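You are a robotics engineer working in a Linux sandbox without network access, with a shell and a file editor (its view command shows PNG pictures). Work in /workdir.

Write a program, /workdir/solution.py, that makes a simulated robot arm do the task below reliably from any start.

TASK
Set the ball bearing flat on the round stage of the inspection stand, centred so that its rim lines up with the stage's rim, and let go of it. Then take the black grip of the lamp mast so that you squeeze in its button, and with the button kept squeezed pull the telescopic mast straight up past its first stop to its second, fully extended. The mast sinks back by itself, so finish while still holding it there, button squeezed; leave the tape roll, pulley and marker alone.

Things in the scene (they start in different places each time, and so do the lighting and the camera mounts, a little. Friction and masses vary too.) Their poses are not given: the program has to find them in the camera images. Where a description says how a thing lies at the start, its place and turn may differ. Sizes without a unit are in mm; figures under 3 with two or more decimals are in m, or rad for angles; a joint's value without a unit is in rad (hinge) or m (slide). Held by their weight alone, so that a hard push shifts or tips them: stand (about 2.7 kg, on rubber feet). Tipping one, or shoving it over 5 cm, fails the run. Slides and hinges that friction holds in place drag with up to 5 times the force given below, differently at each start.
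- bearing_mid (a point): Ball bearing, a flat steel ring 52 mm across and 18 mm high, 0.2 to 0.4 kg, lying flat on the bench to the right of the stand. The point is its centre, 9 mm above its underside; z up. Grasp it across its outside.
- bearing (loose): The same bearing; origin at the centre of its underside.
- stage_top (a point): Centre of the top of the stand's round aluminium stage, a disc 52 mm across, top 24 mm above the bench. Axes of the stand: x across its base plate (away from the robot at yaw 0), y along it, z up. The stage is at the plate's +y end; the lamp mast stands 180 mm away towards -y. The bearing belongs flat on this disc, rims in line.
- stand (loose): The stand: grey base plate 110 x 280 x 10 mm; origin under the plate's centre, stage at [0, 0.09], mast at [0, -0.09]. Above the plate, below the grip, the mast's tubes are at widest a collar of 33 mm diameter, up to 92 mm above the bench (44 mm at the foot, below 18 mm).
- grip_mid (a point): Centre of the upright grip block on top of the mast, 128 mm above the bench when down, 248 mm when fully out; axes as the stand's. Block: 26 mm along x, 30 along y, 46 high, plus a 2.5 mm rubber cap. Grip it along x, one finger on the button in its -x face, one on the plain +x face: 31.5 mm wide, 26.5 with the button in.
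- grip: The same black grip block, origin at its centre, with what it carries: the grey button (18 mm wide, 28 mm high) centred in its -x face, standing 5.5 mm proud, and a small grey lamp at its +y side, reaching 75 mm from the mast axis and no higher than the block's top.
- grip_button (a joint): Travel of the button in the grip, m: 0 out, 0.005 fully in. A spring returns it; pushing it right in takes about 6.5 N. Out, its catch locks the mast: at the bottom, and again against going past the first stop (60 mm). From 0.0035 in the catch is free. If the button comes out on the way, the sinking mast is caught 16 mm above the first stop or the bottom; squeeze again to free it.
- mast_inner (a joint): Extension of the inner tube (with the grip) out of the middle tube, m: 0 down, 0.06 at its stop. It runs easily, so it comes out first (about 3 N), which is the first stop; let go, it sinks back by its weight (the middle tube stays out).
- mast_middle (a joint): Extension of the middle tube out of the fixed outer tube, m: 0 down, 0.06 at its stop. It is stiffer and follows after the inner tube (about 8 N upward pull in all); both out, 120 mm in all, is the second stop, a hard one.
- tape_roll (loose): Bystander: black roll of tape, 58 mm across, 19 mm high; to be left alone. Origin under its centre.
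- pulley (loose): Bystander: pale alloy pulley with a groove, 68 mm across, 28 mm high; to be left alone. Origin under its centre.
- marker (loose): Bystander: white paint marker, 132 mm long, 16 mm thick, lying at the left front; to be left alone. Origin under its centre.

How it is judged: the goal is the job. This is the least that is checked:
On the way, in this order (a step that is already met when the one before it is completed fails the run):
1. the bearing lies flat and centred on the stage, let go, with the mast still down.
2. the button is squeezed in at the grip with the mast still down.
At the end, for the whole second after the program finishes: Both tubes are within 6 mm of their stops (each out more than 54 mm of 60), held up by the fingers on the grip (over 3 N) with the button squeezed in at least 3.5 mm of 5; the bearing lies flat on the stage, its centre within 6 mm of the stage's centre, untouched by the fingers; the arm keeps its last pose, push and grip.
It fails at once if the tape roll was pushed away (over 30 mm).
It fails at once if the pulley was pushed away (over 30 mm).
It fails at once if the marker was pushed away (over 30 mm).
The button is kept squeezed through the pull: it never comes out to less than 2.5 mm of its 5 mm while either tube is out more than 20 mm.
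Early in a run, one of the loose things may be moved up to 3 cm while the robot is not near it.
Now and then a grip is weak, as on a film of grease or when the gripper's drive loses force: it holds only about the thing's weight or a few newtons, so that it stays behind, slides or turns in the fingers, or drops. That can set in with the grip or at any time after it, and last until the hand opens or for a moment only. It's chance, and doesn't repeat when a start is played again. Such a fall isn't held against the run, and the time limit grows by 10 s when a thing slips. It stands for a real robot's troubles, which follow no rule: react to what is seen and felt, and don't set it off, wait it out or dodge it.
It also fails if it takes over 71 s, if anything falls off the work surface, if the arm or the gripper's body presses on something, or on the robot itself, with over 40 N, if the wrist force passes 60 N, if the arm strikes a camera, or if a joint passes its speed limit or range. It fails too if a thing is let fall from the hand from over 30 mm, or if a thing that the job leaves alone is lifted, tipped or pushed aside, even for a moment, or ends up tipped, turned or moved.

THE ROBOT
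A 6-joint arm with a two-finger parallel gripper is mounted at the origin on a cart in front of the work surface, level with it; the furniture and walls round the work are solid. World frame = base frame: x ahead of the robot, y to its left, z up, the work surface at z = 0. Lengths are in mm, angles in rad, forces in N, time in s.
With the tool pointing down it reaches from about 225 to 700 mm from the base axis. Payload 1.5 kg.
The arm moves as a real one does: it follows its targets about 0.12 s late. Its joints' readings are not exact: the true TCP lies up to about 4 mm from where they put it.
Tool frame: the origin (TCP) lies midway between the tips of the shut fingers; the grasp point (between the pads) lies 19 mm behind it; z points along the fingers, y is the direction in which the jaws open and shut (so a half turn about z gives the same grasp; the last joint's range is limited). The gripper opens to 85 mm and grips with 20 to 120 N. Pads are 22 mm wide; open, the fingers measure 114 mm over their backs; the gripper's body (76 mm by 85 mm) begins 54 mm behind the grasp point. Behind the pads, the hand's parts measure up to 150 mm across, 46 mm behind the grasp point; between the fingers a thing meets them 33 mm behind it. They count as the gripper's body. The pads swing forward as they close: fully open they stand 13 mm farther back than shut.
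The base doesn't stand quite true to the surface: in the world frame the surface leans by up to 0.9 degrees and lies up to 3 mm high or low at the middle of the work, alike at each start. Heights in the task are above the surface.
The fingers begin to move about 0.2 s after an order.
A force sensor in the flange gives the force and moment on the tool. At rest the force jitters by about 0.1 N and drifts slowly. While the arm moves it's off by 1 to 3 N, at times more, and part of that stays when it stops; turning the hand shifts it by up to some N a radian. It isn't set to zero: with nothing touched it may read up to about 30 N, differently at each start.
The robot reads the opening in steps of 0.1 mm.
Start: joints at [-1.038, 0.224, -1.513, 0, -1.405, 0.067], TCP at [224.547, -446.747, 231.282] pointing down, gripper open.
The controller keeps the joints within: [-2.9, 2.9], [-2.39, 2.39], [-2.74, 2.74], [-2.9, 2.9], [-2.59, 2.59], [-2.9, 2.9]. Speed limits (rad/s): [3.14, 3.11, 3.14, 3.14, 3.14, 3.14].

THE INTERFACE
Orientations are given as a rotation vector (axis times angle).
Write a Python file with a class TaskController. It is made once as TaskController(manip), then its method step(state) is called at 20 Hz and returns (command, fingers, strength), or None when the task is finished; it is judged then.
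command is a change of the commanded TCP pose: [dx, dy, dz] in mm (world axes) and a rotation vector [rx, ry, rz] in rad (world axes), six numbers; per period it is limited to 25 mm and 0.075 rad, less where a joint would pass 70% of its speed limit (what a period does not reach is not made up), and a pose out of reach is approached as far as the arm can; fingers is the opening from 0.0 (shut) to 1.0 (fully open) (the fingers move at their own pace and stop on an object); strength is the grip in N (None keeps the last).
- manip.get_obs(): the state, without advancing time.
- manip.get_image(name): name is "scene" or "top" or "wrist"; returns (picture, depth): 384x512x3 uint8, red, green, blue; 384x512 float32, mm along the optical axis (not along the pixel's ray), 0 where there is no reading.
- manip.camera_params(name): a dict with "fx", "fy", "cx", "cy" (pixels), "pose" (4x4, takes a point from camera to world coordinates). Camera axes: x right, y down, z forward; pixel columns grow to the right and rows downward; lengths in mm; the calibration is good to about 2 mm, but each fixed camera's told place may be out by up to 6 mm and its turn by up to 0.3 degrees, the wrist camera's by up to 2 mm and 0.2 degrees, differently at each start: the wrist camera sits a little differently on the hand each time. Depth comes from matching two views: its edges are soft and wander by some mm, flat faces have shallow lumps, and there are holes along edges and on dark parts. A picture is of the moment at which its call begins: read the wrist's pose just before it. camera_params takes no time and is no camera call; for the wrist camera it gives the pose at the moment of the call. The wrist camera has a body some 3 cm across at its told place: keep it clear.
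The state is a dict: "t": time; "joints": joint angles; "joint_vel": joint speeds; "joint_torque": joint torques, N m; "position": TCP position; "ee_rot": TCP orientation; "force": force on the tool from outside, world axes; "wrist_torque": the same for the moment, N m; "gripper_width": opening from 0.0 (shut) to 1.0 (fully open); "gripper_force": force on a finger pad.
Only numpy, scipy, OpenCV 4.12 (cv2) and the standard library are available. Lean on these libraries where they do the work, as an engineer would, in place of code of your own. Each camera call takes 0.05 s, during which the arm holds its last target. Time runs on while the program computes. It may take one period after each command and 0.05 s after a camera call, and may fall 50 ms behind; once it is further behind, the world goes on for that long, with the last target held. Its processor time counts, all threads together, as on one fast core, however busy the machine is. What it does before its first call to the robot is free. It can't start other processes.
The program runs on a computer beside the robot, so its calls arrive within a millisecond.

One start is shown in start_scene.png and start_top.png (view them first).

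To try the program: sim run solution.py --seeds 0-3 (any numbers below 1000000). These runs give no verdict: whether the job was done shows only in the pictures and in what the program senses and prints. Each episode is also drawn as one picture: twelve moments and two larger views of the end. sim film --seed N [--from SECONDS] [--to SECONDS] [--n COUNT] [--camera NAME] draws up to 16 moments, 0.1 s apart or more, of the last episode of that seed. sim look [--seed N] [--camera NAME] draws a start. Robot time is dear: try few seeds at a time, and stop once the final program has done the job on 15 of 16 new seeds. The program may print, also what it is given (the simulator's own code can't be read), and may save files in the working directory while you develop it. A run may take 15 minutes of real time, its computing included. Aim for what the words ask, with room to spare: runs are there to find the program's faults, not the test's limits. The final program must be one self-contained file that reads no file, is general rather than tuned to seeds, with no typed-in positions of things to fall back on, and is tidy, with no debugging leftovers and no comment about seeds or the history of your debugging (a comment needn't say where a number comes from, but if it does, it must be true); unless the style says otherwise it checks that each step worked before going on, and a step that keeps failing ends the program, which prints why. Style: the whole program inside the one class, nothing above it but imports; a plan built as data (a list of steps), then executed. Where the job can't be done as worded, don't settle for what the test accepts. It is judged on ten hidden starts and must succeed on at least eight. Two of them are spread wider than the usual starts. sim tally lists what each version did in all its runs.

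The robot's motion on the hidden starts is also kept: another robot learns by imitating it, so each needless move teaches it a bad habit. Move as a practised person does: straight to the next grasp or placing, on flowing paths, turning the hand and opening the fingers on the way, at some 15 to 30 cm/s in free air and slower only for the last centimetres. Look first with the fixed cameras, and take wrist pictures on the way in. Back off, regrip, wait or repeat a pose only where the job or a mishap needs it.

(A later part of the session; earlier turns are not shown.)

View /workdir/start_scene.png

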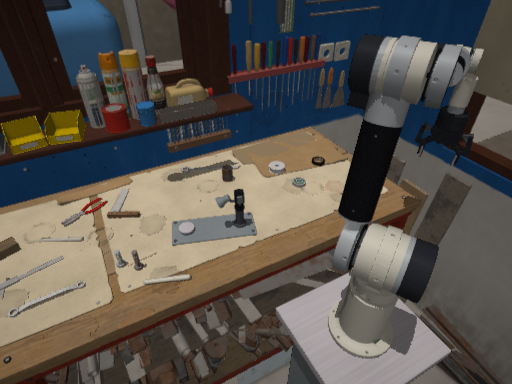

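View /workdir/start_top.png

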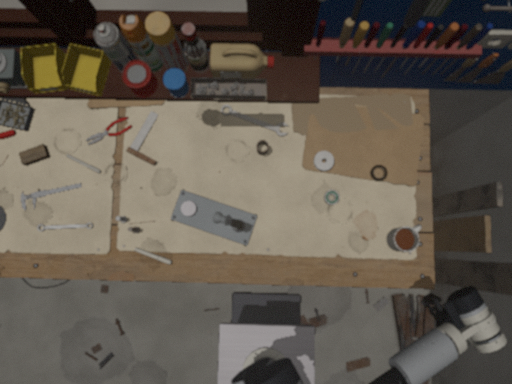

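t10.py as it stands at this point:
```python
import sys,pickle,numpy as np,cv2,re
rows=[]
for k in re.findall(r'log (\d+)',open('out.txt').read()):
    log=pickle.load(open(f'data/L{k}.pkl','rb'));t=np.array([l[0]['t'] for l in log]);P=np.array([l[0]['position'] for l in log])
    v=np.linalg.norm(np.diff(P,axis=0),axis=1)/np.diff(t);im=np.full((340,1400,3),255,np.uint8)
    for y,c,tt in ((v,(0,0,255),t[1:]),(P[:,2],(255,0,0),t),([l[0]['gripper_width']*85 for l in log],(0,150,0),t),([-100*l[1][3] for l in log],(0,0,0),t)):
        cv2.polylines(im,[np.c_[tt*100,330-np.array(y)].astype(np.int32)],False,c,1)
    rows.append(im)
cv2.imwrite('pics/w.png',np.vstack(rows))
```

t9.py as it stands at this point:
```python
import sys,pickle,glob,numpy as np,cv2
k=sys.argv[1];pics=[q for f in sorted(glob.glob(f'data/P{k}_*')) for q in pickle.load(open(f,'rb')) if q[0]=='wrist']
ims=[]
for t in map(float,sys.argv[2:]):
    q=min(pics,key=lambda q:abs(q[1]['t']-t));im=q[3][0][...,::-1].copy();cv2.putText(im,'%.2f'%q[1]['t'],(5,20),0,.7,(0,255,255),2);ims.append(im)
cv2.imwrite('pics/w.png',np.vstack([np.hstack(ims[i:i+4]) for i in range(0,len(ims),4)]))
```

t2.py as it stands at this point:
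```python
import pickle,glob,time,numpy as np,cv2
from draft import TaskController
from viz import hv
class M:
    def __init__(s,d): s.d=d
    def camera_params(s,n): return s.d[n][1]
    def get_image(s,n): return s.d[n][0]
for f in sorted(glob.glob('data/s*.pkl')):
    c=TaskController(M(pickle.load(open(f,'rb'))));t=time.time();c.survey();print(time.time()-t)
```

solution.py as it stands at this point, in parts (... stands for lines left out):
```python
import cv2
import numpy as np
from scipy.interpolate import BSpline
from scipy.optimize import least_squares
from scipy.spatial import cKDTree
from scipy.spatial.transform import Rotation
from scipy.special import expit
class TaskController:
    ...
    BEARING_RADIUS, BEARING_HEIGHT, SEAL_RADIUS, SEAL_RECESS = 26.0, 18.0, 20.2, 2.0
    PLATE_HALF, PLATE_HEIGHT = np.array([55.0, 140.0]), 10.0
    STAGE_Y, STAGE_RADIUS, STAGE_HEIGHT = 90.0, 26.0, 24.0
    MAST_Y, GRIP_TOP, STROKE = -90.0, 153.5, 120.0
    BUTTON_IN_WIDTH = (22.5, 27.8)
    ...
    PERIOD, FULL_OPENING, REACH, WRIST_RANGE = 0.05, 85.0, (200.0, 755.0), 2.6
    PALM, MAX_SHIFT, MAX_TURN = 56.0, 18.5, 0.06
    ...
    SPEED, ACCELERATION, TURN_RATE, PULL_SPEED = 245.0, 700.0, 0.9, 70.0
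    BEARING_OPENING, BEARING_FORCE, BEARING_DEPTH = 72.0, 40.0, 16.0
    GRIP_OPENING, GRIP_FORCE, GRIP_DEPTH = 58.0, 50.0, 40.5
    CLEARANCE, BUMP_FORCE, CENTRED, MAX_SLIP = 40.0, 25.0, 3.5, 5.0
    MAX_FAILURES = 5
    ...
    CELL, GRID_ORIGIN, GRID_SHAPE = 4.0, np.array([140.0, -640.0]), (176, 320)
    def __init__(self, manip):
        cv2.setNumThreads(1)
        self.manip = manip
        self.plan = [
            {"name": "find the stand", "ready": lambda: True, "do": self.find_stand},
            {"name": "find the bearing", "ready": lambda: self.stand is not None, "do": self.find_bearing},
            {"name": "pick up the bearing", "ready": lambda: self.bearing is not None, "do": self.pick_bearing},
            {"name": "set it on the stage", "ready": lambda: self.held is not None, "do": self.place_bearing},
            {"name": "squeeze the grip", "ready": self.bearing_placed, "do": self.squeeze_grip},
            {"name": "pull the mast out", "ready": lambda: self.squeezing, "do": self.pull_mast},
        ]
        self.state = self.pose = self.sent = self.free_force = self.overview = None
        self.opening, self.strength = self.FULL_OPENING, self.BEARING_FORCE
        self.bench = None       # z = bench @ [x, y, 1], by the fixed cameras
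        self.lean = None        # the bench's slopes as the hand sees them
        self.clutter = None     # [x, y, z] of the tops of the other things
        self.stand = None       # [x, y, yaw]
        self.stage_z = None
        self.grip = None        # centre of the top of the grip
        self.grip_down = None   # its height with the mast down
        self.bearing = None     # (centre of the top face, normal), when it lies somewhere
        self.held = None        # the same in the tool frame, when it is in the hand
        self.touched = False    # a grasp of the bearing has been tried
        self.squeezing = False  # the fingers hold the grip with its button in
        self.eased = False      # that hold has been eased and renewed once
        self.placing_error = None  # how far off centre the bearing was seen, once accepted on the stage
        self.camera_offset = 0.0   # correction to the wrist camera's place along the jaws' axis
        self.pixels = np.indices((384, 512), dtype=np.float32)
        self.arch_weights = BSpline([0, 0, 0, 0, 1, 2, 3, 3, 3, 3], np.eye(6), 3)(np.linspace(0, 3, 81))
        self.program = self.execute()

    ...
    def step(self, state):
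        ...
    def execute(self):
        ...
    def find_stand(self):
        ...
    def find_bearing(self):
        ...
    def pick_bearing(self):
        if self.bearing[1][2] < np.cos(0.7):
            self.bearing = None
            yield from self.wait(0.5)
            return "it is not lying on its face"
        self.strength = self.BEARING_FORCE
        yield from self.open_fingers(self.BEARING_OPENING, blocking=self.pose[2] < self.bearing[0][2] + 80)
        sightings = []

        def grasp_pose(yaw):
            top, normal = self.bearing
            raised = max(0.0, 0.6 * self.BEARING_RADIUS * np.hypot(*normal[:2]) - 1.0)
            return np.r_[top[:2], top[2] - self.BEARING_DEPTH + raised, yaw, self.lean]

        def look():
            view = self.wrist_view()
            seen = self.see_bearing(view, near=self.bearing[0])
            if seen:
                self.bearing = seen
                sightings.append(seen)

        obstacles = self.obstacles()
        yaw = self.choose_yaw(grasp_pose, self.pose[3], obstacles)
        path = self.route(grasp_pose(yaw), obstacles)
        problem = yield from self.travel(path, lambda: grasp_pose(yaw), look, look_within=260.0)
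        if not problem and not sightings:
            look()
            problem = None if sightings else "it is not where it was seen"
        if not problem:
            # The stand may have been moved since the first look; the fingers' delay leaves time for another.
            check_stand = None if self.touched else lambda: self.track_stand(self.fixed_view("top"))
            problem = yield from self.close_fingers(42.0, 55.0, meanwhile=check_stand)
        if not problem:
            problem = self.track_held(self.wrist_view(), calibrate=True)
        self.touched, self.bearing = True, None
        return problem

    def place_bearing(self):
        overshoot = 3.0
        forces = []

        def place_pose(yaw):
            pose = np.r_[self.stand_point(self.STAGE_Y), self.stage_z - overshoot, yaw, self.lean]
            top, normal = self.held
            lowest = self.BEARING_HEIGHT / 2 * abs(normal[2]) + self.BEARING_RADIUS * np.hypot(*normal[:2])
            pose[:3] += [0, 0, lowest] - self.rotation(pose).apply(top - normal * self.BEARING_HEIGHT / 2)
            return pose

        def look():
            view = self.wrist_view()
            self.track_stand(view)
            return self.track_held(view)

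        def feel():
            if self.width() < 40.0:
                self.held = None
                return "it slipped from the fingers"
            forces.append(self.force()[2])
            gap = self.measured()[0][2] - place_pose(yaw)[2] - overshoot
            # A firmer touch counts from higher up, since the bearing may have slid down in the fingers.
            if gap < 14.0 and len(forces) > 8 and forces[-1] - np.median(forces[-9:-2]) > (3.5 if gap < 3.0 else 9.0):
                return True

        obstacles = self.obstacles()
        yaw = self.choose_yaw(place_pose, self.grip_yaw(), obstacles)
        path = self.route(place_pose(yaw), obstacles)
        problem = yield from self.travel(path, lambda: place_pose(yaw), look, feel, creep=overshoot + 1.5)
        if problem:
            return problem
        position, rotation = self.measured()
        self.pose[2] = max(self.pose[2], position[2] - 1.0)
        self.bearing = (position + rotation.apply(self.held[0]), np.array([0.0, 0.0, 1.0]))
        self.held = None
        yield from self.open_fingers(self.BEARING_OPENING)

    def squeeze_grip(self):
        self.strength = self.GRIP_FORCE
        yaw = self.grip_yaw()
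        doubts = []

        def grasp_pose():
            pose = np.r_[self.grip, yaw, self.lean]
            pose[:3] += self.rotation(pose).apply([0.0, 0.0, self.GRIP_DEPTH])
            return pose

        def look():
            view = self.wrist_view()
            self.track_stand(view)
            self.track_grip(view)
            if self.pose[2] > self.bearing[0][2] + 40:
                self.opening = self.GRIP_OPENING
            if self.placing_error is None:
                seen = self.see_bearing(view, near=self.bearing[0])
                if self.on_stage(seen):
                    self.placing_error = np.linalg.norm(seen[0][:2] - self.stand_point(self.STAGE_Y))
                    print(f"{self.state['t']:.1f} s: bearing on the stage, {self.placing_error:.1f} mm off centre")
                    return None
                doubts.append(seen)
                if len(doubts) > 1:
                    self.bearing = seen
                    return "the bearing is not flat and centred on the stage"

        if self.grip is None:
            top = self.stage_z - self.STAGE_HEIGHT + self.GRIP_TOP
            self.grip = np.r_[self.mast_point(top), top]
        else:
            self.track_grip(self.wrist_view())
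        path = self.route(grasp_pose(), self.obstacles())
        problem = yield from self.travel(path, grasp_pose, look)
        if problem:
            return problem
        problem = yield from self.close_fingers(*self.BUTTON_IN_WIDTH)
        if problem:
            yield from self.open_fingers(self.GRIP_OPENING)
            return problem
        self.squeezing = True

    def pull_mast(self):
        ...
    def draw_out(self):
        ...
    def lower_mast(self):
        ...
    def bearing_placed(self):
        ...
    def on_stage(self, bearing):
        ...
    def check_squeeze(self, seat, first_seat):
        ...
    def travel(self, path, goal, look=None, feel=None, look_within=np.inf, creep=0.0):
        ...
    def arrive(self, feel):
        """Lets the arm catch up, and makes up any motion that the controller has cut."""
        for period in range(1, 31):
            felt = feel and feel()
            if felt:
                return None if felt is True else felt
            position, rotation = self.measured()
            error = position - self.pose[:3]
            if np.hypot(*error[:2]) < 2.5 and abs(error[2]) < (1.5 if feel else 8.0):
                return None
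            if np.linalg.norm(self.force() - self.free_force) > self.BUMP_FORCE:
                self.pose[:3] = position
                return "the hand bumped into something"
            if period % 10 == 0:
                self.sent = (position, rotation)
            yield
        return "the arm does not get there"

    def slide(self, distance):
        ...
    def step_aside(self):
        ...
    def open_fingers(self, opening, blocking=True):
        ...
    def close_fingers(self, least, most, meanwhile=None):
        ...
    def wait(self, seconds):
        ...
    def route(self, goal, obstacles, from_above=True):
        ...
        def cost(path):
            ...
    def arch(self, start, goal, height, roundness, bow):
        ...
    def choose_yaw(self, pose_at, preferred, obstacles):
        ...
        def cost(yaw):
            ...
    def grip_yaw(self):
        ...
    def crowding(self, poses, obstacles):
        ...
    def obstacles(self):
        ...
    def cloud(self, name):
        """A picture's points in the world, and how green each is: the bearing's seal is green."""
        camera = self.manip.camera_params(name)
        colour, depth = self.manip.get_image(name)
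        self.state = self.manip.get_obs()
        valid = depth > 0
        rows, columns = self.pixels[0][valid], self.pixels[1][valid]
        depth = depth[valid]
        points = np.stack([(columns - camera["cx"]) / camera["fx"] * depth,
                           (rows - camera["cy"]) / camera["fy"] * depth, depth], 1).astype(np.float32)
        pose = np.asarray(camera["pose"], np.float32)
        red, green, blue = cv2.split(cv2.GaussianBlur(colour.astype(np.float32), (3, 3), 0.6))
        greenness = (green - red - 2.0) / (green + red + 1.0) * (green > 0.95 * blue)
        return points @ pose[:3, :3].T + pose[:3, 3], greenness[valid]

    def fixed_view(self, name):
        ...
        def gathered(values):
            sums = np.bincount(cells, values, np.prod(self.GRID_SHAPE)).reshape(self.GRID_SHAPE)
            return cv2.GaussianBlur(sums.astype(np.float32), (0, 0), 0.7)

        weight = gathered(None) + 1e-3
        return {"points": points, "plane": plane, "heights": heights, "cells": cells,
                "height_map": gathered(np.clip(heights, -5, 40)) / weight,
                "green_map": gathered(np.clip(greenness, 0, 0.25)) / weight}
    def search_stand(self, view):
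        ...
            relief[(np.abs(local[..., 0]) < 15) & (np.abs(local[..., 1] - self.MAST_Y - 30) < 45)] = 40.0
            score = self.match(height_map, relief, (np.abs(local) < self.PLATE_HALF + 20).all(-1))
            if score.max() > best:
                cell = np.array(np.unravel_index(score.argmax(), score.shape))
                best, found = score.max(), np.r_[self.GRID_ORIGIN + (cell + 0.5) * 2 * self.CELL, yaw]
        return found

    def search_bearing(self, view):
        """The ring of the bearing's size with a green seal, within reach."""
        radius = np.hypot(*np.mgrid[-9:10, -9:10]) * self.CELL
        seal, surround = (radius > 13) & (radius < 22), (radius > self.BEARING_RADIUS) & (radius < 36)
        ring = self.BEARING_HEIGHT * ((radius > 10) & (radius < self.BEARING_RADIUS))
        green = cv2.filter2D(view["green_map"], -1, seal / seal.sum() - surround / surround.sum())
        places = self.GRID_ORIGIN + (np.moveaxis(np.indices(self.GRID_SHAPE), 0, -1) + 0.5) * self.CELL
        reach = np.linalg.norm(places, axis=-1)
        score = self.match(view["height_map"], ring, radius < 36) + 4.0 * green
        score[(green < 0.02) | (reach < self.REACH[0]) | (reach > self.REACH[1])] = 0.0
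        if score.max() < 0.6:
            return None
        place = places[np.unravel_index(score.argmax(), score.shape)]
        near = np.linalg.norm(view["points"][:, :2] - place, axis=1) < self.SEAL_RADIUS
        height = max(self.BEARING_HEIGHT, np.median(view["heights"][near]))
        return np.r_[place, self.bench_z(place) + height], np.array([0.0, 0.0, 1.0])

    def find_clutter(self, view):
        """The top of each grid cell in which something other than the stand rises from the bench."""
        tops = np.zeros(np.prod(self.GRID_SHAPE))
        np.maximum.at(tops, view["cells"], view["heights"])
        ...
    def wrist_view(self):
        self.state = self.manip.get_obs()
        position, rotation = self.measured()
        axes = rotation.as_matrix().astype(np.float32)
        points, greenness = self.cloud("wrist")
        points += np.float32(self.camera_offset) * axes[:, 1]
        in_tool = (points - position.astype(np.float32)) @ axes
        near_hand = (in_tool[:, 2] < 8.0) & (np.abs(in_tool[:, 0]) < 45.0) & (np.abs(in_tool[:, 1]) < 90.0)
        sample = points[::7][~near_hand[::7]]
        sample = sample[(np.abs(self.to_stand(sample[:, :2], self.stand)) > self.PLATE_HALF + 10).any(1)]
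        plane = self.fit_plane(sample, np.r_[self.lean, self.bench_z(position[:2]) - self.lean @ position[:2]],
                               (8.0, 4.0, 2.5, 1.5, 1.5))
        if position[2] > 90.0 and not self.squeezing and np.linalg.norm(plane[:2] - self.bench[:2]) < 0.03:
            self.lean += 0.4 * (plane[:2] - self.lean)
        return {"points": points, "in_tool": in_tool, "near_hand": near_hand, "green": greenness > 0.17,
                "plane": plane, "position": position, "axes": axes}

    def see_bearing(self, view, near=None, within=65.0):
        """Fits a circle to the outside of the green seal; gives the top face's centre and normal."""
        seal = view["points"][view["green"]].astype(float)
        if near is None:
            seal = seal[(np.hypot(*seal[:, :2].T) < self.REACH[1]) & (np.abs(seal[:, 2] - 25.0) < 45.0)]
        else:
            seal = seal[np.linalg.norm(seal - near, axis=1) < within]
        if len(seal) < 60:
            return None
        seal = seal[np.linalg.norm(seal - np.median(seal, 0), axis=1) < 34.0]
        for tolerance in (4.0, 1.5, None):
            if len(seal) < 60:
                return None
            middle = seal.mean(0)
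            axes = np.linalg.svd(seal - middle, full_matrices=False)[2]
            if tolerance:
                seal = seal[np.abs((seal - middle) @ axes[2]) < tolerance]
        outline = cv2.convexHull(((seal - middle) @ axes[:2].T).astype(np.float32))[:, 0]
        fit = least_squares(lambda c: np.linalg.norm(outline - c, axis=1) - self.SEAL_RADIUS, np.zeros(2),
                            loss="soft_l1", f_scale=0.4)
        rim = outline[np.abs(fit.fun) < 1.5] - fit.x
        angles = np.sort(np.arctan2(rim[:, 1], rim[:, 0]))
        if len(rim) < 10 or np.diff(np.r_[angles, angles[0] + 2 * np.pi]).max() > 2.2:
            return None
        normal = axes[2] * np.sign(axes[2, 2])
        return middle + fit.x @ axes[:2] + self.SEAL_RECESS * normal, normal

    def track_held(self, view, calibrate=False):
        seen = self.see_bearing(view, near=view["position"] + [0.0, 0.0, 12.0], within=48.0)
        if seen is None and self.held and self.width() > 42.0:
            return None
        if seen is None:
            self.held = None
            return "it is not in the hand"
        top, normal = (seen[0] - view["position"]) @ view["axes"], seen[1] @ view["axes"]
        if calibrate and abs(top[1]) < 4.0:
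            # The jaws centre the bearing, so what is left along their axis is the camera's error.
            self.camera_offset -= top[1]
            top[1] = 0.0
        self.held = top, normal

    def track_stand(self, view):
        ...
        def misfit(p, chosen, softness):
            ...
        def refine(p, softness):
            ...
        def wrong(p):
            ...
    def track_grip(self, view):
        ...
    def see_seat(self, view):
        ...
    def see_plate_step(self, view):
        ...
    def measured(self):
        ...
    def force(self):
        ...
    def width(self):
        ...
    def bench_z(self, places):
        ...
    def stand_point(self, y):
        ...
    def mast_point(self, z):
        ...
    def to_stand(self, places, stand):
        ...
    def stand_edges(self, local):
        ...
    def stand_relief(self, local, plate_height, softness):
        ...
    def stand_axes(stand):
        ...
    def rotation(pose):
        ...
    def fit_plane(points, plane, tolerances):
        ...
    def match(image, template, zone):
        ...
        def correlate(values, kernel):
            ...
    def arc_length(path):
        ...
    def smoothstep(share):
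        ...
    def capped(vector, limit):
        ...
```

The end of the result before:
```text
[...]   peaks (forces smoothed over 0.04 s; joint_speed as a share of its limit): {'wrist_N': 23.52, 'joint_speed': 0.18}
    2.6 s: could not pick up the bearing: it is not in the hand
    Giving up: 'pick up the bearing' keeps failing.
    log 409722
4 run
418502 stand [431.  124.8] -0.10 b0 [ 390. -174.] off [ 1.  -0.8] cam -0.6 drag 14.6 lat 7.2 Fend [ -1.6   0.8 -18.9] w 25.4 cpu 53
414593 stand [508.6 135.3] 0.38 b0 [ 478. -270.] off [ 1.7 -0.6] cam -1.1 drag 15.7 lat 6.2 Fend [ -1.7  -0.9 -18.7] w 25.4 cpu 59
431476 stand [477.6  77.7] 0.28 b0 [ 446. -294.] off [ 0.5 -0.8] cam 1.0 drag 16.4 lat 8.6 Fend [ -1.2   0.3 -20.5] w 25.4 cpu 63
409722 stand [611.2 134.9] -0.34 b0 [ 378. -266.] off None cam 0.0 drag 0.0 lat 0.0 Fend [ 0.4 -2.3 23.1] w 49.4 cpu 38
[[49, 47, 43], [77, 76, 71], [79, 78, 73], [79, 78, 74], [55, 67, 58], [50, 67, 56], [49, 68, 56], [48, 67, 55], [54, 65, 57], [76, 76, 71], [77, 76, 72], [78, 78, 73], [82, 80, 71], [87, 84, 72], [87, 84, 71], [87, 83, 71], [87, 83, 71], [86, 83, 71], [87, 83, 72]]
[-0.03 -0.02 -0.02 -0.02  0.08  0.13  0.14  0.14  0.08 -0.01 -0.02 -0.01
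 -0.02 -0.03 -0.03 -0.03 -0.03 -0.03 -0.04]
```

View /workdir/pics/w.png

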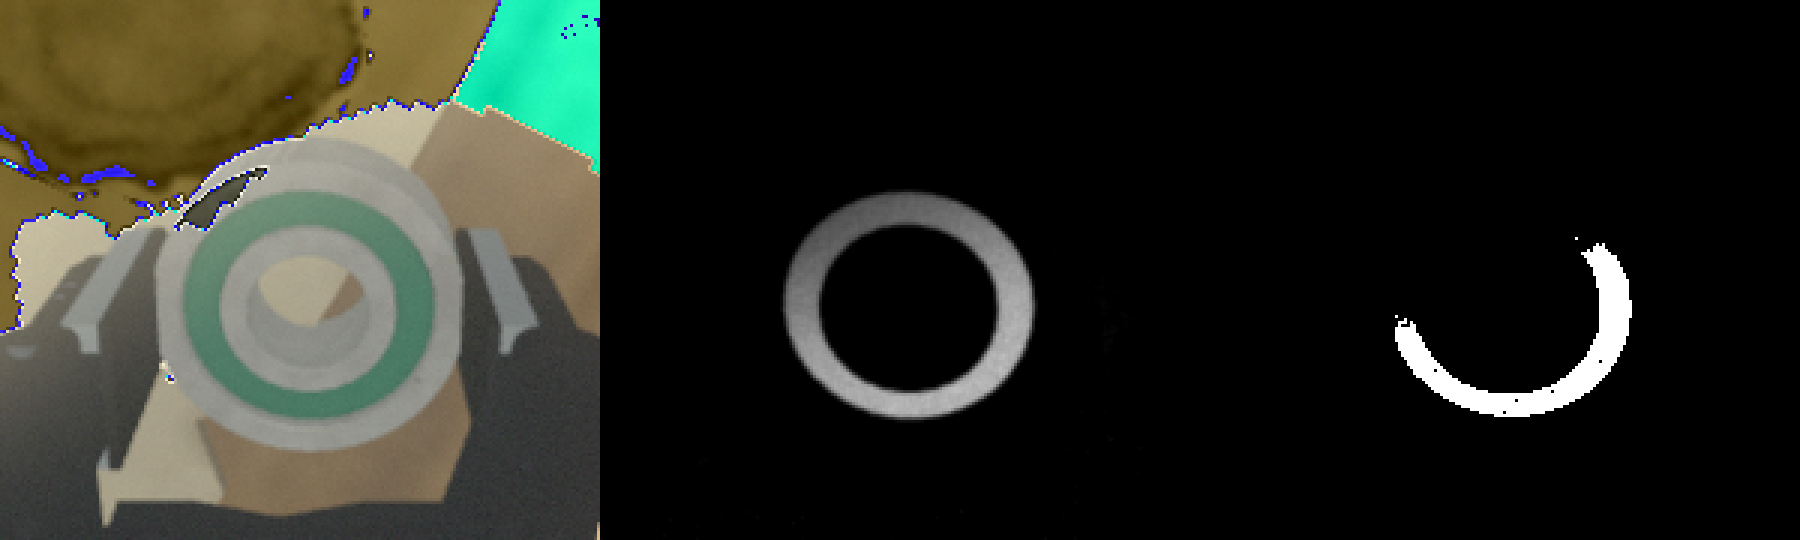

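```bash
cd /workdir; python3 - <<'E'
s=open('solution.py').read()
def rep(a,b):
    global s
    assert s.count(a)==1,a
    s=s.replace(a,b)
def between(a,b,new):
    global s
    i=s.index(a);j=s.index(b,i);s=s[:i]+new+s[j:]
between("    def see_bearing(","        outline = cv2",'''    def see_bearing(self, view, near=None, within=65.0):
        """Fits a circle to the outside of the green seal; gives the top face's centre and normal."""
        points = view["points"]
        if near is None:
            around = (np.hypot(*points[:, :2].T) < self.REACH[1]) & (np.abs(points[:, 2] - 25.0) < 45.0)
        else:
            around = np.linalg.norm(points - near.astype(np.float32), axis=1) < within
        points, greenness = points[around].astype(float), view["greenness"][around]
        peak = np.partition(greenness, -60)[-60] if len(points) > 200 else 0.0
        if peak < 0.07:
            return None
        # Glare pales parts of the seal: its greenest points give its plane, in which paler ones count too.
        seal = points[greenness > 0.65 * peak]
        seal = seal[np.linalg.norm(seal - np.median(seal, 0), axis=1) < 36.0]
        for tolerance in (4.0, 2.0, 1.5, None):
            if len(seal) < 50:
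                return None
            middle = seal.mean(0)
            axes = np.linalg.svd(seal - middle, full_matrices=False)[2]
            if tolerance:
                close = np.linalg.norm(points - middle, axis=1) < 40.0
                off_plane = np.abs((points - middle) @ axes[2])
                steel = np.percentile(greenness[close & (off_plane < 5.0)], 30)
                seal = points[close & (off_plane < tolerance) & (greenness > steel + 0.33 * (peak - steel))]
''')
rep('''"near_hand": near_hand, "green": greenness > 0.17,''','''"near_hand": near_hand, "greenness": greenness,''')
rep("""            problem = self.track_held(self.wrist_view(), calibrate=True)
""","""            position, rotation = self.measured()
            self.held = tuple(rotation.inv().apply([self.bearing[0] - position, self.bearing[1]]))
            problem = self.track_held(self.wrist_view(), calibrate=True)
""")
rep("if seen is None and self.held and self.width() > 42.0:","if seen is None and self.width() > 42.0:")
open('solution.py','w').write(s)
E
cat > t12.py <<'E'
import pickle,glob,time,re,sys,numpy as np,cv2
import importlib
TaskController=importlib.import_module(sys.argv[1] if len(sys.argv)>1 else 'solution').TaskController
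np.set_printoptions(precision=1,suppress=True,linewidth=220)
class M:
    def camera_params(s,n): return s.q[2]
    def get_image(s,n): return s.q[3]
    def get_obs(s): return s.q[1]
for k in re.findall(r'log (\d+)',open('out.txt').read()):
    log=pickle.load(open(f'data/L{k}.pkl','rb'));pics=[q for f in sorted(glob.glob(f'data/P{k}_*')) for q in pickle.load(open(f,'rb'))]
    m=M();c=TaskController(m);m.q=pics[0];c.step(m.q[1]);print(k)
    for q in pics[1:]:
        e=min(log,key=lambda l:abs(l[0]['t']-q[1]['t']))[4]
        if q[0]!='wrist': continue
        if e['squeezing']: break
        m.q=q;c.camera_offset=e['camera_offset'];c.bearing=e['bearing'];c.held=e['held'];v=c.wrist_view();old=c.stand.copy();t=time.process_time()
        if e['held'] or e['grip'] is not None: c.track_stand(v)
        t1=time.process_time()
        b=c.see_bearing(v,near=e['bearing'][0] if e['bearing'] else q[1]['position']+[0,0,12],within=65 if e['bearing'] else 48)
        print('  %.2f'%q[1]['t'],q[1]['position'].round(),'%2.0f %2.0f ms'%((t1-t)*1e3,(time.process_time()-t1)*1e3),'stage',c.stand_point(90) if (old!=c.stand).any() else '-','%.3f'%c.stand[2],'B',b and ((b[0]-q[1]['position'])@v['axes'] if e['held'] else b[0]),'off',b and e['grip'] is not None and c.to_stand(b[0][:2],c.stand)-[0,90])
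E
OMP_NUM_THREADS=1 python3 t12.py
```

```text
418502
  1.10 [ 292. -335.  179.]  0  7 ms stage - -0.098 B None off None
  1.40 [ 327. -278.  152.]  0  8 ms stage - -0.098 B None off None
  1.70 [ 362. -223.  122.]  0  7 ms stage - -0.098 B [ 385.3 -165.7   18.7] off False
  1.85 [ 375. -199.   99.]  0  7 ms stage - -0.098 B [ 385.4 -165.9   18.8] off False
  2.00 [ 381. -180.   69.]  0  8 ms stage - -0.098 B [ 385.6 -166.4   18.9] off False
  2.15 [ 385. -170.   35.]  0 10 ms stage - -0.098 B [ 385.9 -166.5   19. ] off False
  2.80 [ 387. -167.    5.]  2  9 ms stage - -0.098 B [ -0.6  -0.1 -14.5] off False
  3.10 [ 384. -166.    7.]  2  9 ms stage - -0.098 B [ -0.6  -0.  -14.3] off False
  3.40 [ 411. -163.   58.]  3  8 ms stage - -0.098 B [ -0.7   0.  -14.3] off False
  3.70 [ 472. -141.   94.]  3  8 ms stage - -0.098 B [ -0.6  -0.2 -14.2] off False
  4.00 [521. -89. 107.]  3  8 ms stage - -0.098 B [ -0.6  -0.1 -14.3] off False
  4.30 [546. -20. 112.]  3  8 ms stage - -0.098 B [ -0.5  -0.  -14.2] off False
  4.60 [553.  52. 111.] 10  7 ms stage [439.1 214.9] -0.099 B [ -0.6   0.1 -14.2] off False
  4.90 [538. 129. 106.] 12  8 ms stage [439.3 213.8] -0.099 B [ -0.6   0.1 -14.2] off False
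  5.20 [492. 185.  88.] 12  8 ms stage [439.5 214.1] -0.097 B [ -0.5   0.1 -14.2] off False
  5.35 [465. 201.  73.] 13  8 ms stage [439.8 214.2] -0.099 B [ -0.8   0.2 -14.2] off False
  5.50 [447. 209.  55.] 13  8 ms stage [440.1 213.8] -0.100 B [ -0.5   0.2 -14.2] off False
  6.65 [439. 212.  35.] 15 10 ms stage [440.1 216.2] -0.097 B [440.8 213.5  46.5] off [ 0.9 -2.6]
  6.95 [438. 211.  96.] 14  7 ms stage [439.8 214. ] -0.096 B [440.3 213.4  46.3] off [ 0.6 -0.5]
  7.25 [436. 197. 166.] 12  6 ms stage [439.6 213.2] -0.096 B [440.  213.4  46. ] off [0.3 0.2]
  7.55 [434. 135. 198.] 11  6 ms stage [439.5 213. ] -0.098 B [439.8 213.7  45.9] off [0.2 0.8]
  7.70 [430.  99. 198.] 11  6 ms stage [439.2 213.6] -0.096 B [439.9 214.4  45.8] off [0.6 0.9]
  7.85 [426.  64. 188.] 11  6 ms stage [439.5 213.9] -0.098 B [439.8 214.6  45.8] off [0.2 0.8]
  8.00 [425.  43. 165.] 11  4 ms stage [439.8 214.3] -0.099 B None off None
414593
  1.04 [ 321. -380.  184.]  0  7 ms stage - 0.394 B [ 480.1 -265.5   13.1] off False
  1.34 [ 378. -339.  149.]  0  7 ms stage - 0.394 B [ 479.8 -265.7   13.3] off False
  1.64 [ 428. -299.  111.]  0  8 ms stage - 0.394 B [ 481.9 -286.2   13.3] off False
  1.79 [ 451. -286.   89.]  0  8 ms stage - 0.394 B [ 481.9 -287.6   13.5] off False
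  1.94 [ 469. -288.   60.]  0  9 ms stage - 0.394 B [ 481.2 -288.    13.7] off False
  2.09 [ 476. -288.   29.]  0 10 ms stage - 0.394 B [ 481.  -287.7   13.7] off False
  2.79 [ 482. -289.   -0.]  2  9 ms stage - 0.394 B [ -1.7   0.2 -14.3] off False
  3.10 [ 481. -288.    2.]  2  9 ms stage - 0.394 B [ -1.8   0.1 -14.1] off False
  3.40 [ 474. -281.   63.]  3  8 ms stage - 0.394 B [ -2.1   0.1 -14.1] off False
  3.70 [ 455. -239.  116.]  3  8 ms stage - 0.394 B [ -1.9   0.2 -14.1] off False
  4.00 [ 441. -169.  133.]  3  8 ms stage - 0.394 B [ -2.1  -0.3 -14.1] off False
  4.30 [435. -95. 139.]  9  8 ms stage [474.5 219.7] 0.386 B [ -1.8  -0.  -14.1] off False
  4.60 [433. -22. 138.] 19  8 ms stage [475.5 219.3] 0.382 B [ -2.   -0.2 -14.1] off False
  4.90 [431.  50. 136.] 10  8 ms stage [475.1 218.5] 0.383 B [ -2.   -0.1 -14.1] off False
  5.20 [438. 122. 130.] 21  8 ms stage [475.1 219. ] 0.382 B [ -2.1  -0.2 -14.1] off False
  5.50 [455. 189. 109.] 12  8 ms stage [475.5 217.8] 0.379 B [ -1.9  -0.  -14.1] off False
  5.65 [465. 209.  83.] 12  8 ms stage [475.7 218. ] 0.374 B [ -1.8   0.2 -14.1] off False
  5.80 [470. 214.  56.] 13  8 ms stage [475.7 218.2] 0.375 B [ -2.2  -0.1 -14.1] off False
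  6.95 [475. 215.  32.] 15 10 ms stage [474.3 221.1] 0.380 B [476.3 218.3  43.1] off [ 0.8 -3.3]
  7.25 [477. 215.  95.] 13  8 ms stage [474.8 218.2] 0.382 B [476.6 218.2  43. ] off [ 1.7 -0.6]
  7.55 [487. 193. 164.] 11  6 ms stage [475.1 217.3] 0.381 B [476.5 216.7  42.7] off [ 1.  -1.1]
  7.85 [511. 134. 197.] 11  6 ms stage [474.9 217.7] 0.381 B [476.8 215.9  42.6] off [ 1.1 -2.4]
  8.00 [524. 101. 194.] 11  6 ms stage [474.8 218.1] 0.382 B [476.2 215.4  42.7] off [ 0.3 -3.1]
  8.15 [536.  72. 176.] 10  7 ms stage [475.2 218.4] 0.381 B None off None
  8.30 [545.  57. 150.] 10  4 ms stage [475.2 218.9] 0.380 B None off None
431476
  0.95 [ 304. -393.  195.]  0  7 ms stage - 0.285 B [ 439.1 -287.5   15.5] off False
  1.25 [ 354. -350.  164.]  0  7 ms stage - 0.285 B [ 438.7 -288.2   15.6] off False
  1.55 [ 403. -314.  123.]  0  7 ms stage - 0.285 B [ 438.5 -288.8   15.8] off False
  1.70 [ 422. -302.   97.]  0  8 ms stage - 0.285 B [ 438.7 -288.8   16. ] off False
  1.85 [ 434. -294.   63.]  0  8 ms stage - 0.285 B [ 438.8 -288.9   16. ] off False
  2.00 [ 438. -291.   32.]  0  9 ms stage - 0.285 B [ 438.7 -289.5   16.1] off False
  2.65 [ 440. -290.    2.]  2  9 ms stage - 0.285 B [ -0.7  -0.1 -14.4] off False
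  2.96 [ 438. -289.    4.]  2  9 ms stage - 0.285 B [ -0.6   0.1 -14.3] off False
  3.26 [ 431. -284.   64.]  3  8 ms stage - 0.285 B [ -0.9   0.1 -14.3] off False
  3.56 [ 419. -257.  130.]  3  8 ms stage - 0.285 B [ -0.6   0.1 -14.3] off False
  3.86 [ 404. -191.  158.]  3  8 ms stage - 0.285 B [ -0.7  -0.  -14.3] off False
  4.16 [ 399. -118.  168.] 17  7 ms stage [451.3 165.3] 0.290 B [ -0.6   0.2 -14.3] off False
  4.46 [403. -57. 169.] 10  8 ms stage [451.7 164.6] 0.288 B [ -0.9  -0.  -14.3] off False
  4.76 [404.  13. 168.] 11  8 ms stage [452.1 163.6] 0.286 B [ -0.6   0.1 -14.3] off False
  5.06 [412.  83. 156.] 12  7 ms stage [452.4 163.3] 0.284 B [ -0.7  -0.1 -14.3] off False
  5.36 [434. 142. 125.] 12  8 ms stage [452.4 163.3] 0.282 B [ -0.6   0.1 -14.3] off False
  5.51 [443. 156.  94.] 13  8 ms stage [452.6 163.2] 0.282 B [ -0.8   0.  -14.3] off False
  5.66 [450. 162.  66.] 14  8 ms stage [452.3 163.4] 0.283 B [ -0.5   0.3 -14.3] off False
  6.86 [451. 162.  33.] 15 10 ms stage [451.5 165.1] 0.286 B [452.9 163.   44.7] off [ 0.7 -2.5]
  7.16 [451. 161.  94.] 13  8 ms stage [452.  163.2] 0.286 B [452.6 162.8  44.6] off [ 0.5 -0.5]
  7.46 [459. 138. 162.] 12  7 ms stage [452.1 162.7] 0.285 B [452.4 163.1  44.4] off [0.4 0.3]
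  7.76 [478.  77. 195.] 12  6 ms stage [452.3 162.9] 0.284 B [452.2 163.6  44.3] off [0.1 0.7]
  7.91 [487.  43. 194.] 11  6 ms stage [451.8 163.6] 0.287 B [452.3 164.2  44.3] off [0.6 0.5]
  8.06 [497.  14. 176.] 10  7 ms stage [452.3 163.7] 0.285 B None off None
  8.21 [504.  -3. 151.] 11  4 ms stage [452.2 164. ] 0.285 B None off None
409722
  0.79 [ 260. -405.  193.]  0  7 ms stage - -0.323 B [ 380.8 -269.5   17.3] off False
  1.09 [ 301. -362.  154.]  0  8 ms stage - -0.323 B [ 381.  -270.    17.2] off False
  1.39 [ 342. -317.  111.]  0  7 ms stage - -0.323 B [ 380.7 -270.1   17.1] off False
  1.54 [ 360. -296.   88.]  0  8 ms stage - -0.323 B [ 380.5 -270.    17. ] off False
  1.69 [ 374. -281.   60.]  0  9 ms stage - -0.323 B [ 380.3 -270.6   17.1] off False
  2.54 [ 382. -271.    2.]  0  9 ms stage - -0.323 B [ 379.6 -271.5   17.1] off False
```

```bash
cd /workdir; python3 - <<'E'
s=open('solution.py').read()
def rep(a,b):
    global s
    assert s.count(a)==1,a
    s=s.replace(a,b)
rep("""            view = self.wrist_view()
            self.track_stand(view)
            self.track_grip(view)
            if self.pose[2] > self.bearing[0][2] + 40:
                self.opening = self.GRIP_OPENING
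""","""            view = self.wrist_view()
            self.opening = self.GRIP_OPENING
            self.track_stand(view)
            self.track_grip(view)
""")
rep("""        problem = yield from self.travel(path, grasp_pose, look)
""","""        # Pictures start once the hand is clear of the bearing and high enough to see the plate's end.
        look_within = self.arc_length(path)[-1] - (70.0 if self.placing_error is None else 0.0)
        problem = yield from self.travel(path, grasp_pose, look, look_within=look_within)
""")
open('solution.py','w').write(s)
E
cat > t13.py <<'E'
import pickle,glob,re,numpy as np
from solution import TaskController
np.set_printoptions(precision=1,suppress=True,linewidth=220)
class M:
    g=(1,1,1);v=0
    def camera_params(s,n): return s.q[2]
    def get_image(s,n): return np.clip(s.q[3][0]*np.array(s.g)+s.v,0,255).astype(np.uint8),s.q[3][1]
    def get_obs(s): return s.q[1]
V={'none':((1,1,1),0),'veil':((.8,.8,.8),45),'blue':((.85,1,1.15),0),'green':((.9,1.05,.9),0),'warm':((1.15,1,.8),0),'dark':((.4,.4,.4),0),'bright':((1.9,1.9,1.9),0)}
res={n:[] for n in V};top={n:[] for n in V}
for k in re.findall(r'log (\d+)',open('out.txt').read()):
    log=pickle.load(open(f'data/L{k}.pkl','rb'));pics=[q for f in sorted(glob.glob(f'data/P{k}_*')) for q in pickle.load(open(f,'rb'))]
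    m=M();c=TaskController(m);m.q=pics[0];c.step(m.q[1]);b0=c.bearing[0]
    for n,(m.g,m.v) in V.items():
        b=c.search_bearing(c.fixed_view('top'));top[n].append(b and round(float(np.linalg.norm(b[0]-b0))))
    for q in pics[1::2]:
        e=min(log,key=lambda l:abs(l[0]['t']-q[1]['t']))[4]
        if q[0]!='wrist' or e['squeezing']: continue
        m.q=q;ref=None
        for n,(m.g,m.v) in V.items():
            b=c.see_bearing(c.wrist_view(),near=e['bearing'][0] if e['bearing'] else q[1]['position']+[0,0,12],within=65 if e['bearing'] else 48)
            if n=='none': ref=b
            if ref: res[n].append(np.linalg.norm(b[0]-ref[0]) if b else np.nan)
            elif b: print('extra',n,b[0],e['bearing'])
for n in V: r=np.array(res[n]);print(n,'missed',np.isnan(r).sum(),'of',len(r),'max err %.1f'%np.nanmax(r),'top',top[n])
E
OMP_NUM_THREADS=1 python3 t13.py
```

```text
none missed 0 of 36 max err 0.0 top [0, 0, 0, 0]
veil missed 0 of 36 max err 0.5 top [0, 0, 0, 0]
blue missed 0 of 36 max err 0.8 top [0, 397, 0, 0]
green missed 0 of 36 max err 0.1 top [0, 0, 0, 0]
warm missed 0 of 36 max err 0.1 top [None, None, None, None]
dark missed 0 of 36 max err 0.2 top [0, 0, 0, 0]
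bright missed 0 of 36 max err 0.6 top [0, 0, 0, 0]
```

```bash
cd /workdir; python3 - <<'E'
s=open('solution.py').read()
def rep(a,b):
    global s
    assert s.count(a)==1,a
    s=s.replace(a,b)
def between(a,b,new):
    global s
    i=s.index(a);j=s.index(b,i);s=s[:i]+new+s[j:]
between("    def search_bearing(","        place = places[",'''    def search_bearing(self, view):
        """The best ring of the bearing's size within reach that is greener than what lies round it."""
        radius = np.hypot(*np.mgrid[-9:10, -9:10]) * self.CELL
        seal, surround = (radius > 13) & (radius < 22), (radius > self.BEARING_RADIUS + 4) & (radius < 36)
        contrast = seal / seal.sum() - surround / surround.sum()
        green = cv2.filter2D(view["green_map"], -1, contrast)
        rise = cv2.filter2D(view["height_map"], -1, contrast)
        ring = self.BEARING_HEIGHT * ((radius > 10) & (radius < self.BEARING_RADIUS))
        score = self.match(view["height_map"], ring, radius < 36) + 4.0 * green
        places = self.GRID_ORIGIN + (np.moveaxis(np.indices(self.GRID_SHAPE), 0, -1) + 0.5) * self.CELL
        reach = np.linalg.norm(places, axis=-1)
        score[(green < 0.04) | (rise < 6.0) | (reach < self.REACH[0]) | (reach > self.REACH[1])] = 0.0
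        if score.max() < 0.9:
            return None
        self._dbg=(score,green,rise,places)
''')
rep("np.clip(greenness, 0, 0.25)","np.clip(greenness, -0.25, 0.25)")
rep("(green - red - 2.0) / (green + red + 1.0) * (green > 0.95 * blue)","(green - 0.75 * red - 0.25 * blue - 2.0) / (green + red + 1.0)")
open('exp.py','w').write(s)
E
cat > t14.py <<'E'
import pickle,glob,re,numpy as np,cv2
from exp import TaskController
np.set_printoptions(precision=2,suppress=True,linewidth=220)
class M:
    g=(1,1,1);v=0
    def camera_params(s,n): return s.q[2]
    def get_image(s,n): return np.clip(s.q[3][0]*np.array(s.g)+s.v,0,255).astype(np.uint8),s.q[3][1]
    def get_obs(s): return s.q[1]
V={'none':((1,1,1),0),'veil':((.8,.8,.8),45),'blue':((.85,1,1.15),0),'warm':((1.15,1,.8),0),'dark':((.4,.4,.4),0),'bright':((1.9,1.9,1.9),0)}
Q=[pickle.load(open(f,'rb'))[0] for f in glob.glob('data/P*_000.pkl')]
for f in glob.glob('data/s*.pkl'): d=pickle.load(open(f,'rb'));Q.append(('top',d['st'],d['top'][1],d['top'][0]))
for q in Q:
    m=M();m.q=q;c=TaskController(m);c.step(q[1]);print()
    for n,(m.g,m.v) in V.items():
        b=c.search_bearing(c.fixed_view('top'));S,G,R,P=c._dbg;S=S.copy();o=[]
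        for i in range(3):
            j=np.unravel_index(S.argmax(),S.shape);o.append('%s s%.2f g%.2f r%.0f'%(P[j].astype(int),S[j],G[j],R[j]));cv2.circle(S,(int(j[1]),int(j[0])),10,0,-1)
        print('%6s'%n,b is not None,' | '.join(o))
E
OMP_NUM_THREADS=1 python3 t14.py
```

```text

  none True [ 390 -174] s1.06 g0.06 r12 | [ 470 -486] s0.41 g0.04 r13 | [ 142 -638] s0.00 g0.00 r-0
  veil False [ 390 -174] s1.06 g0.06 r12 | [ 470 -486] s0.41 g0.04 r13 | [ 142 -638] s0.00 g0.00 r-0
  blue True [ 390 -174] s1.05 g0.05 r12 | [ 478 -482] s0.27 g0.04 r8 | [ 142 -638] s0.00 g0.00 r-0
  warm True [ 390 -174] s1.08 g0.06 r12 | [ 470 -486] s0.42 g0.04 r13 | [ 142 -638] s0.00 g-0.00 r-0
  dark True [ 390 -174] s1.06 g0.06 r12 | [ 470 -486] s0.42 g0.04 r13 | [ 142 -638] s0.00 g-0.00 r-0
bright True [ 390 -174] s1.04 g0.05 r12 | [ 474 -486] s0.34 g0.04 r11 | [ 142 -638] s0.00 g-0.00 r-0

  none True [ 446 -294] s1.07 g0.06 r10 | [ 478 -482] s0.44 g0.04 r13 | [ 422 -482] s0.25 g0.04 r7
  veil False [ 446 -294] s1.07 g0.06 r10 | [ 478 -482] s0.44 g0.04 r13 | [ 422 -482] s0.25 g0.04 r7
  blue True [ 446 -294] s1.06 g0.05 r10 | [ 486 -478] s0.30 g0.04 r9 | [ 142 -638] s0.00 g0.00 r0
  warm True [ 446 -294] s1.08 g0.06 r10 | [ 478 -482] s0.44 g0.04 r13 | [ 426 -486] s0.26 g0.04 r7
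  dark True [ 446 -294] s1.05 g0.05 r10 | [ 474 -482] s0.46 g0.04 r13 | [ 426 -486] s0.26 g0.04 r7
bright True [ 446 -294] s1.05 g0.05 r10 | [ 482 -478] s0.36 g0.04 r10 | [ 422 -482] s0.25 g0.04 r7

  none True [ 378 -266] s1.08 g0.06 r12 | [ 470 -474] s0.40 g0.04 r14 | [ 142 -638] s0.00 g-0.00 r0
  veil True [ 378 -266] s0.99 g0.04 r12 | [ 142 -638] s0.00 g-0.00 r0 | [ 142 -638] s0.00 g-0.00 r0
  blue True [ 378 -266] s1.06 g0.06 r12 | [ 474 -470] s0.30 g0.04 r10 | [ 142 -638] s0.00 g0.00 r0
  warm True [ 378 -266] s1.10 g0.07 r12 | [ 462 -478] s0.47 g0.04 r15 | [ 142 -638] s0.00 g0.00 r0
  dark True [ 378 -266] s1.07 g0.06 r12 | [ 466 -478] s0.45 g0.04 r15 | [ 142 -638] s0.00 g-0.00 r0
bright True [ 378 -266] s1.06 g0.06 r12 | [ 470 -474] s0.39 g0.04 r14 | [ 142 -638] s0.00 g-0.00 r0

  none True [ 478 -270] s1.01 g0.04 r11 | [ 142 -638] s0.00 g-0.00 r-0 | [ 142 -638] s0.00 g-0.00 r-0
  veil False [ 478 -270] s1.01 g0.04 r11 | [ 142 -638] s0.00 g-0.00 r-0 | [ 142 -638] s0.00 g-0.00 r-0
  blue True [ 478 -270] s1.01 g0.04 r11 | [ 142 -638] s0.00 g0.00 r-0 | [ 142 -638] s0.00 g0.00 r-0
  warm True [ 478 -270] s1.02 g0.04 r11 | [ 142 -638] s0.00 g-0.00 r-0 | [ 142 -638] s0.00 g-0.00 r-0
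  dark False [ 478 -270] s1.02 g0.04 r11 | [ 142 -638] s0.00 g-0.00 r-0 | [ 142 -638] s0.00 g-0.00 r-0
bright True [ 478 -270] s1.01 g0.04 r11 | [ 142 -638] s0.00 g-0.00 r-0 | [ 142 -638] s0.00 g-0.00 r-0

  none True [ 494 -110] s1.04 g0.05 r11 | [ 482 -478] s0.33 g0.04 r11 | [ 410 -478] s0.24 g0.04 r6
  veil False [ 494 -110] s1.04 g0.05 r11 | [ 482 -478] s0.33 g0.04 r11 | [ 410 -478] s0.24 g0.04 r6
  blue True [ 494 -110] s1.03 g0.05 r11 | [ 142 -638] s0.00 g0.00 r-0 | [ 142 -638] s0.00 g0.00 r-0
  warm True [ 494 -110] s1.05 g0.05 r11 | [ 478 -478] s0.41 g0.04 r13 | [ 410 -478] s0.24 g0.04 r6
  dark True [ 494 -110] s1.03 g0.04 r11 | [ 478 -482] s0.42 g0.04 r15 | [ 410 -474] s0.25 g0.04 r7
bright False [ 494 -110] s1.03 g0.04 r11 | [ 478 -482] s0.42 g0.04 r15 | [ 410 -474] s0.25 g0.04 r7

  none True [ 458 -146] s1.06 g0.05 r11 | [ 482 -478] s0.40 g0.04 r14 | [ 142 -638] s0.00 g0.00 r-0
  veil False [ 458 -146] s1.06 g0.05 r11 | [ 482 -478] s0.40 g0.04 r14 | [ 142 -638] s0.00 g0.00 r-0
  blue True [ 458 -146] s1.06 g0.05 r11 | [ 486 -478] s0.37 g0.04 r13 | [ 142 -638] s0.00 g0.00 r-0
  warm True [ 458 -146] s1.08 g0.05 r11 | [ 482 -478] s0.40 g0.04 r14 | [ 442 -486] s0.34 g0.04 r10
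  dark True [ 458 -146] s1.05 g0.05 r11 | [ 478 -478] s0.43 g0.04 r14 | [ 142 -638] s0.00 g0.00 r-0
bright True [ 462 -146] s0.95 g0.04 r10 | [ 482 -478] s0.40 g0.04 r14 | [ 142 -638] s0.00 g0.00 r-0

  none True [ 478 -326] s1.00 g0.06 r10 | [ 466 -478] s0.46 g0.04 r14 | [ 414 -478] s0.29 g0.04 r8
  veil True [ 478 -326] s0.91 g0.04 r10 | [ 142 -638] s0.00 g-0.00 r-0 | [ 142 -638] s0.00 g-0.00 r-0
  blue True [ 478 -326] s0.99 g0.06 r10 | [ 470 -478] s0.42 g0.04 r15 | [ 142 -638] s0.00 g0.00 r-0
  warm True [ 478 -326] s1.01 g0.07 r10 | [ 466 -478] s0.46 g0.04 r14 | [ 414 -478] s0.29 g0.04 r8
  dark True [ 478 -326] s0.99 g0.06 r10 | [ 466 -478] s0.46 g0.04 r14 | [ 414 -478] s0.29 g0.04 r8
bright False [ 478 -326] s0.99 g0.06 r10 | [ 466 -478] s0.46 g0.04 r14 | [ 414 -478] s0.29 g0.04 r8

  none True [ 378 -190] s1.11 g0.07 r12 | [ 474 -482] s0.38 g0.04 r12 | [ 414 -486] s0.27 g0.04 r8
  veil True [ 378 -190] s1.02 g0.05 r12 | [ 142 -638] s0.00 g-0.00 r-0 | [ 142 -638] s0.00 g-0.00 r-0
  blue True [ 378 -190] s1.10 g0.06 r12 | [ 482 -478] s0.29 g0.04 r10 | [ 142 -638] s0.00 g0.00 r-0
  warm True [ 378 -190] s1.13 g0.07 r12 | [ 470 -482] s0.43 g0.04 r13 | [ 410 -482] s0.24 g0.04 r6
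  dark True [ 378 -190] s1.11 g0.07 r12 | [ 474 -482] s0.39 g0.04 r12 | [ 414 -486] s0.28 g0.04 r8
bright True [ 378 -190] s1.12 g0.07 r12 | [ 470 -482] s0.42 g0.04 r13 | [ 418 -486] s0.30 g0.04 r9

  none True [ 442 -218] s1.00 g0.04 r11 | [ 142 -638] s0.00 g-0.00 r-0 | [ 142 -638] s0.00 g-0.00 r-0
  veil False [ 442 -218] s1.00 g0.04 r11 | [ 142 -638] s0.00 g-0.00 r-0 | [ 142 -638] s0.00 g-0.00 r-0
  blue False [ 442 -218] s1.00 g0.04 r11 | [ 142 -638] s0.00 g-0.00 r-0 | [ 142 -638] s0.00 g-0.00 r-0
  warm True [ 442 -218] s1.02 g0.04 r11 | [ 474 -490] s0.39 g0.04 r13 | [ 142 -638] s0.00 g0.00 r-0
  dark False [ 442 -218] s1.02 g0.04 r11 | [ 474 -490] s0.39 g0.04 r13 | [ 142 -638] s0.00 g0.00 r-0
bright False [ 442 -218] s1.02 g0.04 r11 | [ 474 -490] s0.39 g0.04 r13 | [ 142 -638] s0.00 g0.00 r-0

  none True [ 490 -282] s1.00 g0.04 r11 | [ 474 -474] s0.28 g0.04 r9 | [ 402 -474] s0.25 g0.04 r7
  veil False [ 490 -282] s1.00 g0.04 r11 | [ 474 -474] s0.28 g0.04 r9 | [ 402 -474] s0.25 g0.04 r7
  blue True [ 490 -282] s1.00 g0.04 r11 | [ 142 -638] s0.00 g0.00 r-0 | [ 142 -638] s0.00 g0.00 r-0
  warm True [ 490 -282] s1.01 g0.05 r11 | [ 470 -478] s0.37 g0.04 r13 | [ 402 -474] s0.25 g0.04 r7
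  dark True [ 490 -282] s0.99 g0.04 r11 | [ 470 -478] s0.36 g0.04 r13 | [ 402 -474] s0.25 g0.04 r7
bright True [ 490 -282] s1.03 g0.05 r11 | [ 474 -474] s0.28 g0.04 r9 | [ 142 -638] s0.00 g-0.00 r-0
```

```bash
cd /workdir; sed -i 's/green < 0.04/green < -1/; s/+ 4.0 \* green/+ 8.0 * green/; s/score.max() < 0.9/score.max() < 0.3/' exp.py; sed -i 's/g%.2f/g%.3f/; s/range(3)/range(4)/' t14.py; OMP_NUM_THREADS=1 python3 t14.py | grep "none\|veil\|bright"
```

```text
  none True [ 390 -174] s1.30 g0.058 r12 | [ 666 -226] s0.68 g0.006 r7 | [438 206] s0.61 g-0.008 r12 | [ 462 -490] s0.60 g0.034 r14
  veil True [ 390 -174] s1.14 g0.038 r12 | [746  22] s0.71 g-0.013 r28 | [ 666 -226] s0.67 g0.004 r7 | [438 206] s0.64 g-0.005 r12
bright True [ 390 -174] s1.25 g0.052 r12 | [ 666 -226] s0.66 g0.003 r7 | [438 206] s0.58 g-0.012 r12 | [ 462 -490] s0.58 g0.032 r14
  none True [ 446 -294] s1.30 g0.057 r10 | [754  26] s0.61 g-0.026 r27 | [ 478 -482] s0.60 g0.041 r13 | [446 178] s0.56 g-0.013 r12
  veil True [ 446 -294] s1.13 g0.037 r10 | [754  26] s0.73 g-0.011 r27 | [446 178] s0.59 g-0.009 r12 | [486  58] s0.49 g0.000 r20
bright True [ 446 -294] s1.26 g0.053 r10 | [446 178] s0.60 g-0.008 r12 | [ 478 -482] s0.59 g0.040 r13 | [754  26] s0.57 g-0.032 r27
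  none True [ 378 -266] s1.33 g0.064 r12 | [746  34] s0.69 g-0.012 r25 | [ 646 -378] s0.64 g-0.010 r7 | [ 466 -474] s0.61 g0.039 r15
  veil True [ 378 -266] s1.15 g0.042 r12 | [742  34] s0.76 g-0.009 r27 | [ 646 -378] s0.70 g-0.003 r7 | [642 218] s0.58 g-0.010 r13
bright True [ 378 -266] s1.30 g0.060 r12 | [ 646 -378] s0.62 g-0.012 r7 | [746  34] s0.60 g-0.023 r25 | [ 466 -474] s0.59 g0.036 r15
  none True [ 478 -270] s1.18 g0.041 r11 | [746  26] s0.69 g-0.012 r27 | [ 674 -230] s0.69 g0.005 r10 | [474 222] s0.58 g-0.009 r12
  veil True [ 478 -270] s1.07 g0.028 r11 | [746  26] s0.73 g-0.007 r27 | [ 674 -230] s0.68 g0.003 r10 | [474 222] s0.60 g-0.007 r12
bright True [ 478 -270] s1.17 g0.040 r11 | [746  26] s0.70 g-0.010 r27 | [ 674 -230] s0.69 g0.005 r10 | [474 222] s0.61 g-0.007 r12
  none True [ 494 -110] s1.23 g0.047 r11 | [ 658 -342] s0.66 g-0.011 r9 | [754  26] s0.63 g-0.019 r26 | [ 470 -482] s0.63 g0.037 r15
  veil True [ 494 -110] s1.10 g0.032 r11 | [ 658 -342] s0.72 g-0.004 r9 | [754  26] s0.72 g-0.009 r26 | [654 162] s0.62 g-0.007 r12
bright True [ 494 -110] s1.15 g0.037 r11 | [ 658 -342] s0.64 g-0.014 r9 | [ 470 -482] s0.62 g0.035 r15 | [654 162] s0.62 g-0.008 r12
  none True [ 458 -146] s1.26 g0.050 r11 | [502 226] s0.63 g-0.012 r12 | [754  30] s0.61 g-0.028 r28 | [ 482 -478] s0.57 g0.042 r14
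  veil True [ 458 -146] s1.13 g0.033 r11 | [754  30] s0.73 g-0.012 r28 | [502 226] s0.66 g-0.008 r12 | [ 642 -310] s0.62 g-0.000 r7
bright True [ 458 -146] s1.16 g0.037 r11 | [502 226] s0.62 g-0.013 r12 | [ 482 -478] s0.57 g0.042 r14 | [ 642 -310] s0.55 g-0.009 r7
  none True [ 478 -326] s1.25 g0.062 r10 | [554 310] s0.75 g0.009 r12 | [746  34] s0.65 g-0.020 r25 | [ 466 -478] s0.62 g0.042 r14
  veil True [ 478 -326] s1.08 g0.041 r10 | [746  38] s0.74 g-0.010 r26 | [554 310] s0.73 g0.006 r12 | [610 202] s0.56 g0.001 r19
bright True [ 478 -326] s1.06 g0.039 r10 | [554 310] s0.72 g0.004 r12 | [ 466 -478] s0.61 g0.039 r14 | [610 202] s0.56 g0.001 r19
  none True [ 378 -186] s1.39 g0.074 r12 | [ 718 -210] s0.82 g0.014 r9 | [482 270] s0.77 g0.010 r11 | [750  26] s0.59 g-0.021 r24
  veil True [ 378 -190] s1.20 g0.045 r12 | [ 718 -210] s0.78 g0.010 r9 | [482 270] s0.75 g0.007 r11 | [750  26] s0.65 g-0.013 r24
bright True [ 378 -186] s1.40 g0.076 r12 | [482 270] s0.77 g0.010 r11 | [ 718 -210] s0.75 g0.005 r9 | [750  26] s0.67 g-0.010 r24
  none True [ 442 -218] s1.17 g0.041 r11 | [ 730 -190] s0.80 g0.010 r11 | [570  90] s0.67 g0.001 r12 | [746  22] s0.63 g-0.020 r26
  veil True [ 442 -218] s1.06 g0.028 r11 | [ 730 -190] s0.78 g0.007 r11 | [746  22] s0.72 g-0.009 r26 | [570  90] s0.67 g0.000 r12
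bright True [ 442 -218] s1.08 g0.030 r11 | [ 730 -190] s0.79 g0.009 r11 | [570  90] s0.67 g0.001 r12 | [746  22] s0.54 g-0.032 r26
  none True [ 490 -282] s1.18 g0.044 r11 | [ 694 -174] s0.79 g0.011 r11 | [742  26] s0.63 g-0.023 r26 | [582 102] s0.62 g-0.007 r12
  veil True [ 490 -282] s1.06 g0.029 r11 | [ 694 -174] s0.76 g0.008 r11 | [742  26] s0.71 g-0.014 r26 | [582 102] s0.64 g-0.005 r12
bright True [ 490 -282] s1.24 g0.052 r11 | [742  26] s0.71 g-0.013 r26 | [ 694 -174] s0.70 g0.001 r11 | [582 102] s0.63 g-0.006 r12
```

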